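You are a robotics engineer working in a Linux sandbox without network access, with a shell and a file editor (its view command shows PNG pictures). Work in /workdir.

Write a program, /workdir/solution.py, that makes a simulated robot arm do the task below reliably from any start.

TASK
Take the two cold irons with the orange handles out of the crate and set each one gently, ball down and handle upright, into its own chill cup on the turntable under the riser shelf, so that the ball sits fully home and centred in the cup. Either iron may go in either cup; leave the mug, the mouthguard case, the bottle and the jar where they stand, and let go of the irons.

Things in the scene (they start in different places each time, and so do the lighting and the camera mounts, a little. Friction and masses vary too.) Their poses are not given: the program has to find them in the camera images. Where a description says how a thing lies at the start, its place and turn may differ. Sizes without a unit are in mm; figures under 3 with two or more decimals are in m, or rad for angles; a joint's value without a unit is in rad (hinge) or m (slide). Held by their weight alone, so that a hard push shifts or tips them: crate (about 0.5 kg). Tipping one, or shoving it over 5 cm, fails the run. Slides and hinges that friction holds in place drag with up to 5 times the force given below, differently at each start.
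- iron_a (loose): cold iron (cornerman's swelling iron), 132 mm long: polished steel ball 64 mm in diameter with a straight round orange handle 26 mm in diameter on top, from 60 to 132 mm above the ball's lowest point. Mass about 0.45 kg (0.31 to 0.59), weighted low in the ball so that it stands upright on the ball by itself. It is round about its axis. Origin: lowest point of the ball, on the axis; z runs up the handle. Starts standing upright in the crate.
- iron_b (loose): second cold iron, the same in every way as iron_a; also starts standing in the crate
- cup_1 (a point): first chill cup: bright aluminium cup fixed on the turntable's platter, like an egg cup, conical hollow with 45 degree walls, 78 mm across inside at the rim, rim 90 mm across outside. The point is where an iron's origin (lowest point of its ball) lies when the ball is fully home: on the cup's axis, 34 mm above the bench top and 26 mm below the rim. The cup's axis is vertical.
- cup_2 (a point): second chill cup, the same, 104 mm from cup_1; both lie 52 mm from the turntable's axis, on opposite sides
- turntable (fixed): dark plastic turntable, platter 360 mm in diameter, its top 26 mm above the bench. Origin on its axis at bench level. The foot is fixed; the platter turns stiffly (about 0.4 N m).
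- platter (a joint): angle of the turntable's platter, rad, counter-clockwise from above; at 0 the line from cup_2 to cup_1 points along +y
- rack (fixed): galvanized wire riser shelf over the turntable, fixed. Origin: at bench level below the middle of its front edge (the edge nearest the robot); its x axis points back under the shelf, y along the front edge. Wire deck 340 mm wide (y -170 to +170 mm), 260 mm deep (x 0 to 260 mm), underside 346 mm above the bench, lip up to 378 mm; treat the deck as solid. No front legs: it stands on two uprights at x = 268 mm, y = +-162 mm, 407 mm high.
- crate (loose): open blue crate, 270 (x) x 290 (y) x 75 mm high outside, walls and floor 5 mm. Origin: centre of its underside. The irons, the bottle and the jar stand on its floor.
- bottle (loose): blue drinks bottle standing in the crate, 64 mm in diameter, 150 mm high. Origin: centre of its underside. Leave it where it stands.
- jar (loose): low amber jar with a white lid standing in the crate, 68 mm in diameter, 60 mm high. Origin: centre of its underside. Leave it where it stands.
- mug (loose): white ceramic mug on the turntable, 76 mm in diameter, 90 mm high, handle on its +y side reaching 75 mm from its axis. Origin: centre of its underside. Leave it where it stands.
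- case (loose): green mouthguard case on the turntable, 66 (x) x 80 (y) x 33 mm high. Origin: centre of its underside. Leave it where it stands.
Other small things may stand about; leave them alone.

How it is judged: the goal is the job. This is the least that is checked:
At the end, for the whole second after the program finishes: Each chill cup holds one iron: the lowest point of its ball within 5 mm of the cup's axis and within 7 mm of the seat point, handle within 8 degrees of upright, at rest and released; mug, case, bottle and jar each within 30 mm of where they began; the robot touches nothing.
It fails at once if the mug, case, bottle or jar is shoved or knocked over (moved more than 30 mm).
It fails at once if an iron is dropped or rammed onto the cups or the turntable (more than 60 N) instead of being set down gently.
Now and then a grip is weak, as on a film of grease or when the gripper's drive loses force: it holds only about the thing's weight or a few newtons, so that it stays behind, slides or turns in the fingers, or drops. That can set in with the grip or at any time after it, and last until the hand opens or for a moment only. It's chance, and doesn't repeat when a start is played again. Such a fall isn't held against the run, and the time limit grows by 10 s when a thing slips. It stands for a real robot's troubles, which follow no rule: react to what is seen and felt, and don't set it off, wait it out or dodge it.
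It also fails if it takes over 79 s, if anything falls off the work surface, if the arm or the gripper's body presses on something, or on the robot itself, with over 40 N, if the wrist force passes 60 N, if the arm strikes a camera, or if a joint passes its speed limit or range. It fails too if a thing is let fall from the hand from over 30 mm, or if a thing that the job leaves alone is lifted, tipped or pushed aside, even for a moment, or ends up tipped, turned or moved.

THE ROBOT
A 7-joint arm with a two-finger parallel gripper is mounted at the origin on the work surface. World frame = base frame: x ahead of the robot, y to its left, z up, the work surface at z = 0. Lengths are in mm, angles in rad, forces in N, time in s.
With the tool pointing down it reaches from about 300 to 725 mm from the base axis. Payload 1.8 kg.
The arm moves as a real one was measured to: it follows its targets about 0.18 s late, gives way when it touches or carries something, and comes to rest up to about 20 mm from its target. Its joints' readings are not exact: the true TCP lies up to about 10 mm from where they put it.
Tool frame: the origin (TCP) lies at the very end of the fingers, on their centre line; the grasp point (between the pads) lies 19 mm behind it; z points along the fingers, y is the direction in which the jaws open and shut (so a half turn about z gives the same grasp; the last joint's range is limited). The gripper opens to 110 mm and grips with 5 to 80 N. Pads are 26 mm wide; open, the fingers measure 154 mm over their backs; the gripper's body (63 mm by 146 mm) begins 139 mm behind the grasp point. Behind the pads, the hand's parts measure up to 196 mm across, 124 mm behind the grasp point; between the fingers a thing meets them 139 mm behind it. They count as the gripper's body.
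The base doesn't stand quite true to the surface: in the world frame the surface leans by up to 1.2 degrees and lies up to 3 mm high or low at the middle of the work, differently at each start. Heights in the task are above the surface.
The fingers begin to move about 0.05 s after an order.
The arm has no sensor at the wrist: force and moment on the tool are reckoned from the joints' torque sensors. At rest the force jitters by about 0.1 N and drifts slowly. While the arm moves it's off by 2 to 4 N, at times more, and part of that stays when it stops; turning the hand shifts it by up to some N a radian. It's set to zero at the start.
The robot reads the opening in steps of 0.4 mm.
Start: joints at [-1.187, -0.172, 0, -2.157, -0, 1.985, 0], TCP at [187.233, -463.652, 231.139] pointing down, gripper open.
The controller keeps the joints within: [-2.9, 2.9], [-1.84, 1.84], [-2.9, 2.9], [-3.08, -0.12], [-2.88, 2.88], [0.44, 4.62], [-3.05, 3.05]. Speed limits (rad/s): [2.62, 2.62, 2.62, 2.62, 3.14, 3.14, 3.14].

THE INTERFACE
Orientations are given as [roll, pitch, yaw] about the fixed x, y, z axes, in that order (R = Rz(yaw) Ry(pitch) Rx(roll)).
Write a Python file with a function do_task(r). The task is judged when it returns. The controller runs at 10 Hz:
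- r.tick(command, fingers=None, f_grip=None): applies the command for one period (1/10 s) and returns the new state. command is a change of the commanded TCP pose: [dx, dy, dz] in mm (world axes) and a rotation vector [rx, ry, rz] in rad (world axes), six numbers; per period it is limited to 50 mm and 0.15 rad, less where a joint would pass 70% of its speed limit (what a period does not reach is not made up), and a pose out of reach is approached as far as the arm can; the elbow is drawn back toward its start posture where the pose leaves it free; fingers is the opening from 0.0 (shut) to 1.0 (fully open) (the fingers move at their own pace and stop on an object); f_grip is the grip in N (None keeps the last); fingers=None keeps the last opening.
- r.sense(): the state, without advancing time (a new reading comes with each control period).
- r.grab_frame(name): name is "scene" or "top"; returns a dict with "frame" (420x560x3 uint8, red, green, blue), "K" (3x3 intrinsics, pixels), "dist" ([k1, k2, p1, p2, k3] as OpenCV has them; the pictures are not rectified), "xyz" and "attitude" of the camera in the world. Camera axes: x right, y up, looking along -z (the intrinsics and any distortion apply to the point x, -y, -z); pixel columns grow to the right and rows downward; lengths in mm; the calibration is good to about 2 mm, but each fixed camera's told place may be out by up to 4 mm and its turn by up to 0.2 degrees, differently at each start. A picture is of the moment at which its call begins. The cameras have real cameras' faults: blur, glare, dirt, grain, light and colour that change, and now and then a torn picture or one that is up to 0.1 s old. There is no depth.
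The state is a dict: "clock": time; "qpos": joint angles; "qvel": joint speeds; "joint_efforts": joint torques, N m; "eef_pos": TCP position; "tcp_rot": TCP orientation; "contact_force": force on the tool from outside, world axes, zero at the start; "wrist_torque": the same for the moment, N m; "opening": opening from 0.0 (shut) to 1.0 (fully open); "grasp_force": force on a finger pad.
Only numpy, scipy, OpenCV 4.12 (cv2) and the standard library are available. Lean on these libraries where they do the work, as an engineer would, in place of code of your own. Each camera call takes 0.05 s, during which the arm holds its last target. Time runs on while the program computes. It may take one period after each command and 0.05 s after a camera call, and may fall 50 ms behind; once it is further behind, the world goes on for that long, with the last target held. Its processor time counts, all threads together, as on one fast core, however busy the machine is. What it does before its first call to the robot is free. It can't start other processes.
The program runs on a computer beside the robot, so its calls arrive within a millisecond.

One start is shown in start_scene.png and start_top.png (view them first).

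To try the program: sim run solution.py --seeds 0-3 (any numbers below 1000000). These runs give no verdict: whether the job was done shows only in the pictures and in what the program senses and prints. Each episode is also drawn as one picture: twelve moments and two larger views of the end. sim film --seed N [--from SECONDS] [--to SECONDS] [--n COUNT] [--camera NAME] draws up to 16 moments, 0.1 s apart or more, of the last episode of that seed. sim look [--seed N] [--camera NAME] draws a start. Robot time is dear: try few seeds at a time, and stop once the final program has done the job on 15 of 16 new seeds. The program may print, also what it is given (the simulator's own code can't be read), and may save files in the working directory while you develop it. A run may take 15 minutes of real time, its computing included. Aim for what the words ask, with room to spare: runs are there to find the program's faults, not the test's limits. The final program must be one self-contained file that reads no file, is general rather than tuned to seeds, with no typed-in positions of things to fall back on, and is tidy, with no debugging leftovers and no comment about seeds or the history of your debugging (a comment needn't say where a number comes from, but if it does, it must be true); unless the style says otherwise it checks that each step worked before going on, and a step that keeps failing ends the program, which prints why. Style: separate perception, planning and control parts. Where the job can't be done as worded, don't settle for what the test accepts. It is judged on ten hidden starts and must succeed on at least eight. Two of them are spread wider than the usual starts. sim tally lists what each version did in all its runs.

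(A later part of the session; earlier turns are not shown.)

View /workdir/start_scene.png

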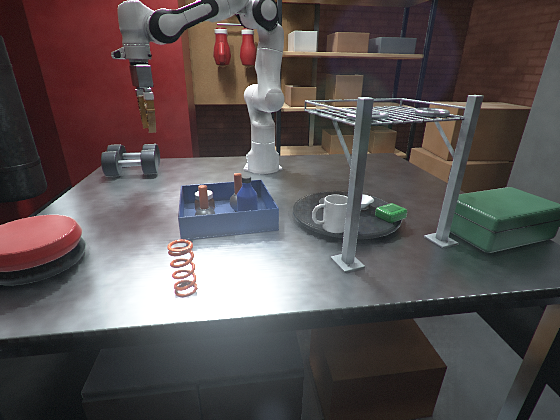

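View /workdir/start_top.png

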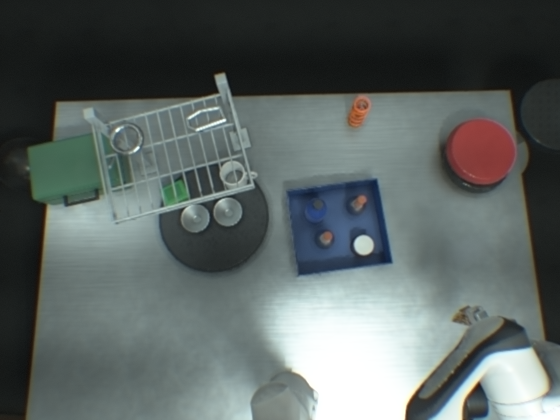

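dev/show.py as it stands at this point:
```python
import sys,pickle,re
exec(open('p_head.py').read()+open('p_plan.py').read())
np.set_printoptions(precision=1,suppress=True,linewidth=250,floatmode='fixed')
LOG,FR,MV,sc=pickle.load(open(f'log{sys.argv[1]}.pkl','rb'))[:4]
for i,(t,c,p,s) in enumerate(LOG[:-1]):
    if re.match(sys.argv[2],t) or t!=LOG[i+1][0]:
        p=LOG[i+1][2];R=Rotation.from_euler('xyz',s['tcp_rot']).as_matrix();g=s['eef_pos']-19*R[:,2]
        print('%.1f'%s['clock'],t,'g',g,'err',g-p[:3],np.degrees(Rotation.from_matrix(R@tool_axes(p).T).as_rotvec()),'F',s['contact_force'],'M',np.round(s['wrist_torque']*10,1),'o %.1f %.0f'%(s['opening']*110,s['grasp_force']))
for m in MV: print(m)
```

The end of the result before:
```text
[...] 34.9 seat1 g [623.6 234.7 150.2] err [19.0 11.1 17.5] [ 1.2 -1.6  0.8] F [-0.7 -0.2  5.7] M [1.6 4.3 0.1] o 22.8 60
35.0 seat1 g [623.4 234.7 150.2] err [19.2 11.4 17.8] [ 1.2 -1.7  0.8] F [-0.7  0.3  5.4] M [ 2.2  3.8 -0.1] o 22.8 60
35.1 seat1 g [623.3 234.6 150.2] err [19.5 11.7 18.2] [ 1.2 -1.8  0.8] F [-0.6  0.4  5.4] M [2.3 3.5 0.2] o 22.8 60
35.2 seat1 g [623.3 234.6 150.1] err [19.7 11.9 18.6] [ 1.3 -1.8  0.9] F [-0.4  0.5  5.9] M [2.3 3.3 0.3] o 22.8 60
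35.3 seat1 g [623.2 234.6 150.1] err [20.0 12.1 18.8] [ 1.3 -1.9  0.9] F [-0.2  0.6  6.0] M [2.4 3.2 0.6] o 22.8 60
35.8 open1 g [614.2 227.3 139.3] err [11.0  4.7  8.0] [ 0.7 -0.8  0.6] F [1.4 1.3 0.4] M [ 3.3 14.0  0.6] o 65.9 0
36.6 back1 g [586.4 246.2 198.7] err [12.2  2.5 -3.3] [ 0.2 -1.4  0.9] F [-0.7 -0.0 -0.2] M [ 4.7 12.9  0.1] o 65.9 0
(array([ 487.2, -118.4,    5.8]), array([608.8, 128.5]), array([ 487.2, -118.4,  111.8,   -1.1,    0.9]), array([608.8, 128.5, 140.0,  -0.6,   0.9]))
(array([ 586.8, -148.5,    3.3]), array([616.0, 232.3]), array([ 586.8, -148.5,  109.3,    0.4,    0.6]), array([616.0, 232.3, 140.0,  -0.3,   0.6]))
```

View /workdir/dev/pics/film_29_2.png

```bash
cd /workdir/dev; cat > crop.py <<'E'
import sys,pickle
exec(open('p_head.py').read()+open('p_perc.py').read()+open('p_plan.py').read())
rows=[]
for s in eval(sys.argv[1]):
  LOG,FR,MV,sc=pickle.load(open(f'log{s}.pkl','rb'))[:4]
  for n in ('top','scene'):
    row=[]
    for t in sys.argv[2].split(','):
        fr=[f for f in FR if f[0]==t and f[1]==n];v=View([f[2] for f in fr])
        c=at_height(sc['turntable'],120) if t=='park' else fr[0][3]['eef_pos']
        im=cv2.getRectSubPix(v.image,(80,80),tuple(v.project(c)))
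        row.append(cv2.resize(np.clip(im[...,::-1],0,255).astype(np.uint8),None,fx=4,fy=4,interpolation=cv2.INTER_CUBIC))
    rows.append(np.hstack(row))
cv2.imwrite('a.png',np.vstack(rows))
E
python3 crop.py 2,3 down0,look0,back0,look1,back1,park; python3 show.py 3 'seat0|close' | cut -c1-150
```

View /workdir/dev/a.png

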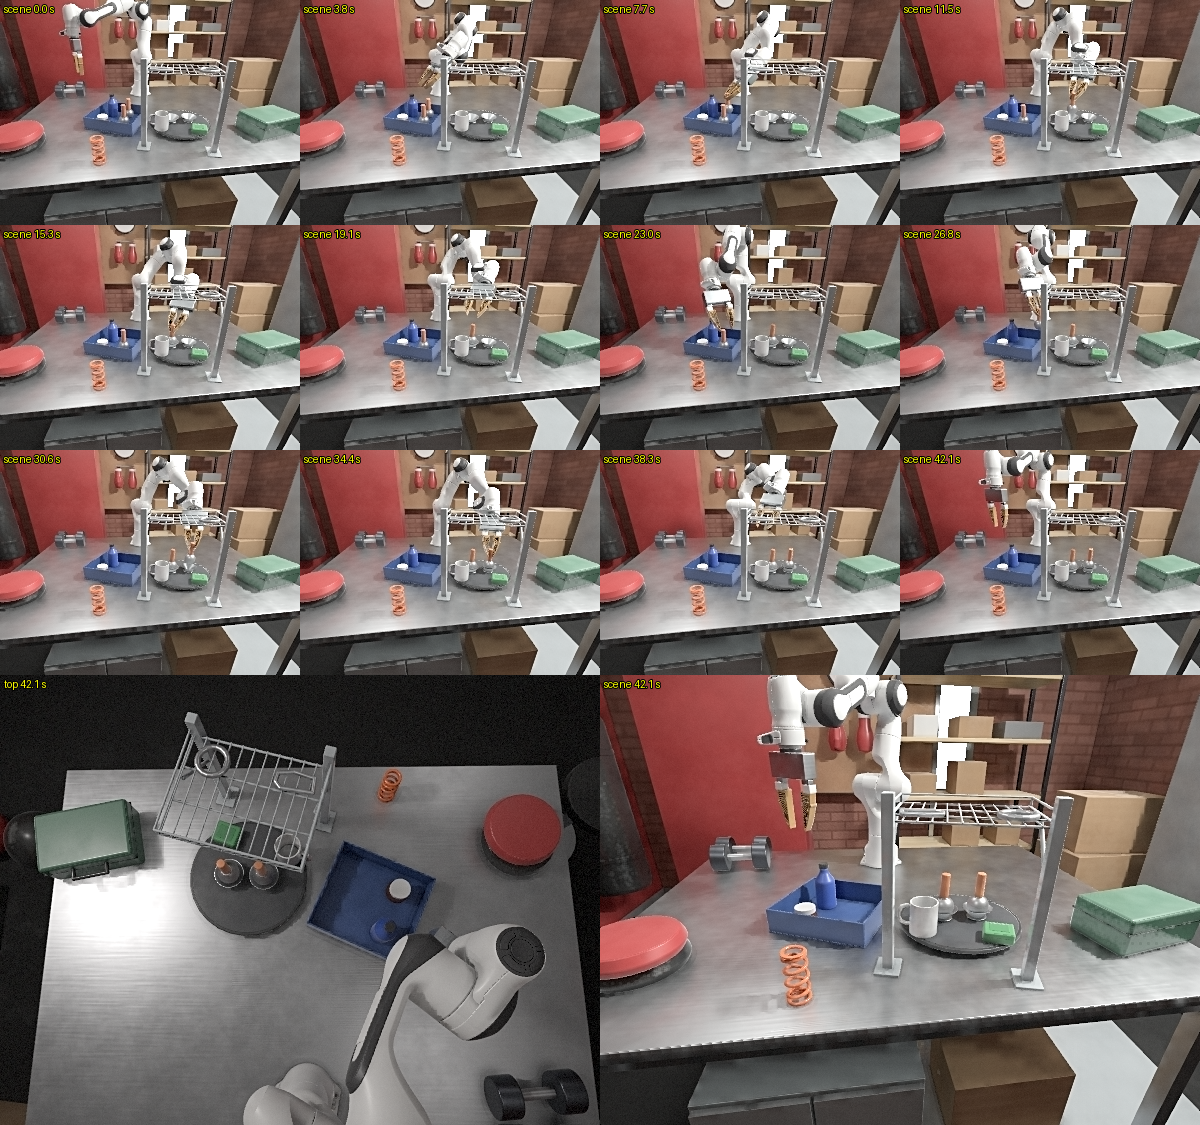

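```text
6.6 fetch0 g [538.7 232.8 222.2] err [ 4.9  4.1 -3.8] [-0.6 -0.0  0.4] F [-1.5 -0.4 -0.8] M [-16.7  11.0   0.5] o 65.9 0
9.0 down0 g [538.3 230.3 105.9] err [ 4.5  1.7 -1.6] [ 0.3 -0.0  0.1] F [-1.4 -0.7 -2.4] M [-18.1  12.0   0.3] o 65.9 0
9.2 close0 g [539.2 230.7 108.6] err [5.5 2.1 1.1] [ 0.5 -0.2  0.0] F [-2.1 -0.9 -2.2] M [-17.9  11.9   0.6] o 56.8 0
9.3 close0 g [539.5 230.8 109.3] err [5.7 2.1 1.8] [ 0.5 -0.3  0.0] F [-2.7 -0.9 -2.4] M [-17.9  13.3   1.4] o 22.4 61
9.4 close0 g [539.5 230.8 109.3] err [5.7 2.2 1.9] [ 0.5 -0.3  0.0] F [-2.4 -0.9 -2.8] M [-19.4  12.3   0.4] o 22.4 60
10.4 lift0 g [538.4 231.1 214.2] err [  4.6   2.5 -11.8] [ 0.2 -0.7  0.5] F [-1.6 -0.8 -7.1] M [-28.4  17.8   0.1] o 22.4 60
14.3 carry0 g [ 634.2 -202.2  183.4] err [ 6.8 -3.9  1.4] [-0.3 -0.4 -0.1] F [-1.4 -0.1 -7.4] M [-10.8  32.5   0.0] o 22.4 60
15.7 hover0 g [ 645.0 -187.9  160.0] err [-3.1  1.3 -2.0] [ 0.2  0.2 -0.1] F [-0.2  0.1 -5.7] M [-10.9  31.2  -0.1] o 22.4 60
15.8 seat0 g [ 647.2 -190.2  160.1] err [-0.9 -1.1  0.1] [ 0.1  0.1 -0.1] F [ 0.5 -0.3 -6.1] M [-11.1  31.4  -0.6] o 22.4 60
15.9 seat0 g [ 648.8 -191.5  160.0] err [ 0.7 -2.3  2.0] [-0.0 -0.0 -0.1] F [-0.6 -0.9 -5.7] M [-10.8  31.0  -0.9] o 22.4 60
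16.0 seat0 g [ 649.6 -191.7  159.1] err [ 1.5 -2.5  3.1] [-0.0 -0.1 -0.1] F [-0.3 -1.2 -4.9] M [-10.4  30.6  -1.0] o 22.4 60
16.1 seat0 g [ 649.6 -191.4  157.3] err [ 1.5 -2.2  3.3] [-0.0 -0.1 -0.1] F [-1.0 -0.9 -6.8] M [-10.8  32.1  -0.8] o 22.4 60
16.2 seat0 g [ 649.5 -191.1  155.0] err [ 1.3 -1.9  3.0] [-0.0 -0.1 -0.1] F [-1.1 -1.2 -5.8] M [-10.7  31.5  -0.7] o 22.4 60
16.3 seat0 g [ 649.3 -190.9  152.7] err [ 1.1 -1.7  2.7] [-0.0 -0.1 -0.1] F [-1.5 -0.7 -5.1] M [-10.5  31.1  -0.2] o 22.4 60
16.4 seat0 g [ 649.1 -190.9  150.6] err [ 1.0 -1.7  2.6] [ 0.0 -0.0 -0.1] F [-1.3 -1.2 -5.5] M [-10.6  31.5  -0.6] o 22.4 60
16.5 seat0 g [ 649.1 -191.0  148.6] err [ 1.0 -1.8  2.6] [-0.0 -0.0 -0.1] F [-1.6 -0.9 -5.2] M [-10.6  31.2  -0.4] o 22.4 60
16.6 seat0 g [ 649.1 -191.0  146.7] err [ 1.0 -1.9  2.7] [-0.0 -0.1 -0.1] F [-1.5 -0.5 -6.3] M [-10.7  31.9  -0.3] o 22.4 60
16.7 seat0 g [ 649.2 -191.1  144.8] err [ 1.1 -1.9  2.8] [-0.0 -0.1 -0.1] F [-2.5 -0.6 -6.3] M [-10.7  32.0  -0.1] o 22.4 60
16.8 seat0 g [ 649.4 -191.1  143.2] err [ 1.3 -1.9  3.2] [ 0.0 -0.1 -0.1] F [-2.1 -0.9 -5.7] M [-9.5 29.1 -0.3] o 22.4 60
16.9 seat0 g [ 650.2 -190.9  142.4] err [ 2.1 -1.7  4.4] [ 0.0 -0.2 -0.1] F [-2.2 -0.5 -5.9] M [-9.7 29.5 -0.0] o 22.4 60
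17.0 seat0 g [ 650.9 -190.7  141.6] err [ 2.8 -1.5  5.6] [ 0.0 -0.3 -0.1] F [-2.0  0.4 -4.8] M [-8.9 27.7  1.1] o 22.4 60
17.1 seat0 g [ 651.6 -190.3  140.7] err [ 3.5 -1.1  6.7] [ 0.0 -0.4 -0.1] F [-1.2  0.4 -4.3] M [-7.7 26.5  1.2] o 22.4 60
17.2 seat0 g [ 652.2 -189.8  139.9] err [ 4.1 -0.7  7.9] [ 0.1 -0.5 -0.1] F [-0.7  1.1 -3.7] M [-6.6 25.2  2.0] o 22.4 60
17.3 seat0 g [ 652.9 -189.4  139.5] err [ 4.7 -0.3  9.5] [ 0.1 -0.6 -0.1] F [-1.6  0.9 -2.1] M [-5.2 24.4  2.9] o 22.4 60
17.4 seat0 g [ 653.0 -189.5  139.5] err [ 5.2 -0.8 11.4] [ 0.1 -0.7 -0.2] F [-3.0  1.8 -0.8] M [-2.5 24.3  5.9] o 22.4 60
17.5 seat0 g [ 653.3 -189.5  139.5] err [ 6.0 -1.4 12.9] [ 0.2 -0.8 -0.2] F [-4.0  1.8 -0.1] M [-1.8 24.3  6.7] o 22.4 60
17.6 seat0 g [ 653.5 -189.5  139.4] err [ 7.1 -2.1 14.2] [ 0.2 -0.9 -0.3] F [-4.9  2.1  0.5] M [-0.4 24.7  8.1] o 22.4 60
17.7 seat0 g [ 653.8 -189.5  139.4] err [ 8.5 -2.8 15.3] [ 0.2 -1.0 -0.3] F [-5.5  2.0  1.5] M [ 0.6 24.9  9.1] o 22.4 60
17.8 seat0 g [ 653.9 -189.4  139.4] err [ 9.9 -3.5 16.1] [ 0.2 -1.0 -0.3] F [-5.9  2.2  1.9] M [ 1.3 24.8  9.6] o 22.4 60
17.9 seat0 g [ 653.9 -189.4  139.3] err [11.2 -4.2 16.7] [ 0.2 -1.1 -0.4] F [-6.1  2.5  3.1] M [ 2.8 22.4 10.4] o 22.4 60
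18.0 seat0 g [ 653.9 -189.4  139.3] err [12.5 -5.0 17.0] [ 0.2 -1.2 -0.4] F [-6.4  2.6  4.4] M [ 3.8 20.6 10.9] o 22.4 60
18.1 seat0 g [ 653.9 -189.3  139.2] err [14.0 -5.9 16.9] [ 0.2 -1.3 -0.5] F [-6.9  2.3  5.3] M [ 4.6 19.1 11.2] o 22.4 60
18.2 seat0 g [ 653.8 -189.3  139.2] err [15.5 -6.6 16.6] [ 0.2 -1.4 -0.5] F [-6.8  2.1  6.2] M [ 5.3 17.4 11.1] o 22.4 60
18.3 seat0 g [ 653.6 -189.3  139.1] err [16.8 -7.3 16.0] [ 0.2 -1.4 -0.6] F [-5.9  1.4  5.9] M [ 4.2 16.9  9.6] o 22.4 60
18.4 seat0 g [ 653.1 -189.2  139.1] err [17.7 -7.9 15.5] [ 0.2 -1.5 -0.6] F [-4.1  1.0  4.9] M [ 2.6 16.5  7.4] o 22.4 60
18.5 seat0 g [ 652.7 -189.2  139.1] err [18.2 -8.3 15.3] [ 0.1 -1.5 -0.6] F [-3.2  0.3  3.5] M [ 1.3 16.4  5.6] o 22.4 60
18.6 seat0 g [ 652.4 -189.1  139.1] err [18.6 -8.5 15.5] [ 0.1 -1.6 -0.6] F [-2.7  0.2  3.3] M [ 0.7 15.9  4.6] o 22.4 60
18.7 seat0 g [ 652.3 -189.1  139.1] err [18.9 -8.7 15.8] [ 0.1 -1.6 -0.6] F [-2.4  0.4  3.2] M [ 0.3 15.5  4.5] o 22.4 60
18.8 seat0 g [ 652.1 -189.1  139.1] err [19.2 -9.0 16.1] [ 0.1 -1.7 -0.6] F [-2.2  0.3  3.1] M [ 0.2 14.9  4.3] o 22.4 60
18.9 seat0 g [ 652.0 -189.0  139.1] err [19.5 -9.3 16.4] [ 0.1 -1.7 -0.6] F [-2.0  0.5  3.2] M [ 0.0 14.7  4.0] o 22.4 60
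19.0 seat0 g [ 651.9 -189.0  139.0] err [19.8 -9.6 16.8] [ 0.1 -1.8 -0.7] F [-2.0  0.3  3.1] M [-0.2 14.1  3.4] o 22.4 60
19.1 seat0 g [ 651.8 -189.0  139.0] err [20.0 -9.8 17.1] [ 0.0 -1.8 -0.7] F [-1.7  0.2  3.0] M [-0.3 13.8  3.1] o 22.4 60
19.2 seat0 g [ 651.7 -188.9  139.0] err [ 20.2 -10.1  17.5] [ 0.0 -1.9 -0.7] F [-1.8 -0.0  3.2] M [-0.4 13.6  3.0] o 22.4 60
19.3 seat0 g [ 651.6 -188.9  139.0] err [ 20.4 -10.2  17.8] [ 0.0 -1.9 -0.7] F [-1.9 -0.0  3.6] M [-0.5 13.1  2.5] o 22.4 60
19.4 seat0 g [ 651.5 -188.9  139.0] err [ 20.7 -10.4  18.0] [ 0.0 -1.9 -0.7] F [-1.9 -0.2  3.8] M [-0.6 12.6  2.4] o 22.4 60
19.9 open0 g [ 646.3 -187.2  133.2] err [15.5 -8.8 12.2] [-0.1 -1.5 -0.5] F [-0.1 -0.4 -0.7] M [-6.0 19.8 -0.3] o 65.9 0
21.0 back0 g [ 577.0 -224.3  197.7] err [12.2 -5.3 -4.3] [-1.2 -0.6 -0.5] F [-1.1 -0.4 -2.4] M [-6.1 21.0 -0.0] o 65.9 0
24.6 fetch1 g [639.5 246.7 222.4] err [ 4.7  5.1 -3.6] [0.1 0.6 0.3] F [-1.6 -0.7 -1.7] M [-9.2  9.9  0.2] o 65.9 0
26.9 down1 g [638.7 243.8 114.4] err [3.9 2.1 2.3] [ 0.1 -0.7 -0.0] F [-1.2 -1.4 -1.6] M [-9.3 10.3 -0.6] o 65.9 0
27.1 close1 g [638.8 244.2 114.9] err [4.0 2.5 2.9] [ 0.1 -0.7 -0.0] F [-1.2 -1.3 -1.8] M [-9.4 10.3 -0.2] o 56.8 0
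27.2 close1 g [638.9 243.9 114.9] err [4.1 2.3 2.9] [ 0.1 -0.7 -0.0] F [ 4.5 -5.0 -1.4] M [-27.3  -7.6 -12.5] o 23.1 59
27.3 close1 g [638.7 244.1 115.1] err [3.9 2.5 3.0] [ 0.2 -0.7 -0.1] F [-1.8 -1.9 -1.9] M [-10.8  10.1  -0.6] o 22.8 60
28.3 lift1 g [631.6 240.2 213.5] err [ -3.3  -1.4 -12.5] [-0.3 -0.4  0.6] F [-0.5 -1.3 -5.9] M [-14.8  14.8  -0.6] o 21.4 60
32.8 carry1 g [ 574.0 -286.7  184.4] err [ 6.2 -2.8  2.4] [ 0.1 -0.2  0.1] F [-0.8 -1.1 -6.3] M [-0.3 21.1 -0.7] o 21.4 60
34.2 hover1 g [ 581.8 -270.0  158.1] err [-5.5  3.5 -3.9] [0.3 0.4 0.1] F [-0.5  0.3 -6.2] M [-0.1 21.1  0.1] o 21.4 60
37.9 seat1 g [ 589.4 -277.2  141.9] err [17.3 -5.6 16.1] [ 0.1 -1.8 -0.1] F [-3.5  1.9  4.5] M [ 7.0 15.0  3.3] o 21.4 60
38.4 open1 g [ 585.6 -278.6  138.5] err [13.5 -7.0 12.8] [-0.2 -1.6 -0.2] F [-0.4 -1.8 -1.1] M [ 0.1 13.7 -1.3] o 65.9 0
39.2 back1 g [ 570.0 -282.3  192.6] err [18.5 -9.4 -9.4] [-1.5 -1.5  0.3] F [-1.6 -0.4 -2.0] M [ 0.8 14.5 -0.3] o 65.9 0
(array([533.8, 228.6,   1.5]), array([ 648.1, -189.2]), array([533.8, 228.6, 107.5,   1.0,   1.0]), array([ 648.1, -189.2,  140.0,    0.3,    1.0]))
(array([634.8, 241.6,   6.0]), array([ 587.3, -273.5]), array([634.8, 241.6, 112.0,   0.8,   0.5]), array([ 587.3, -273.5,  140.0,   -0.0,    0.5]))
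```

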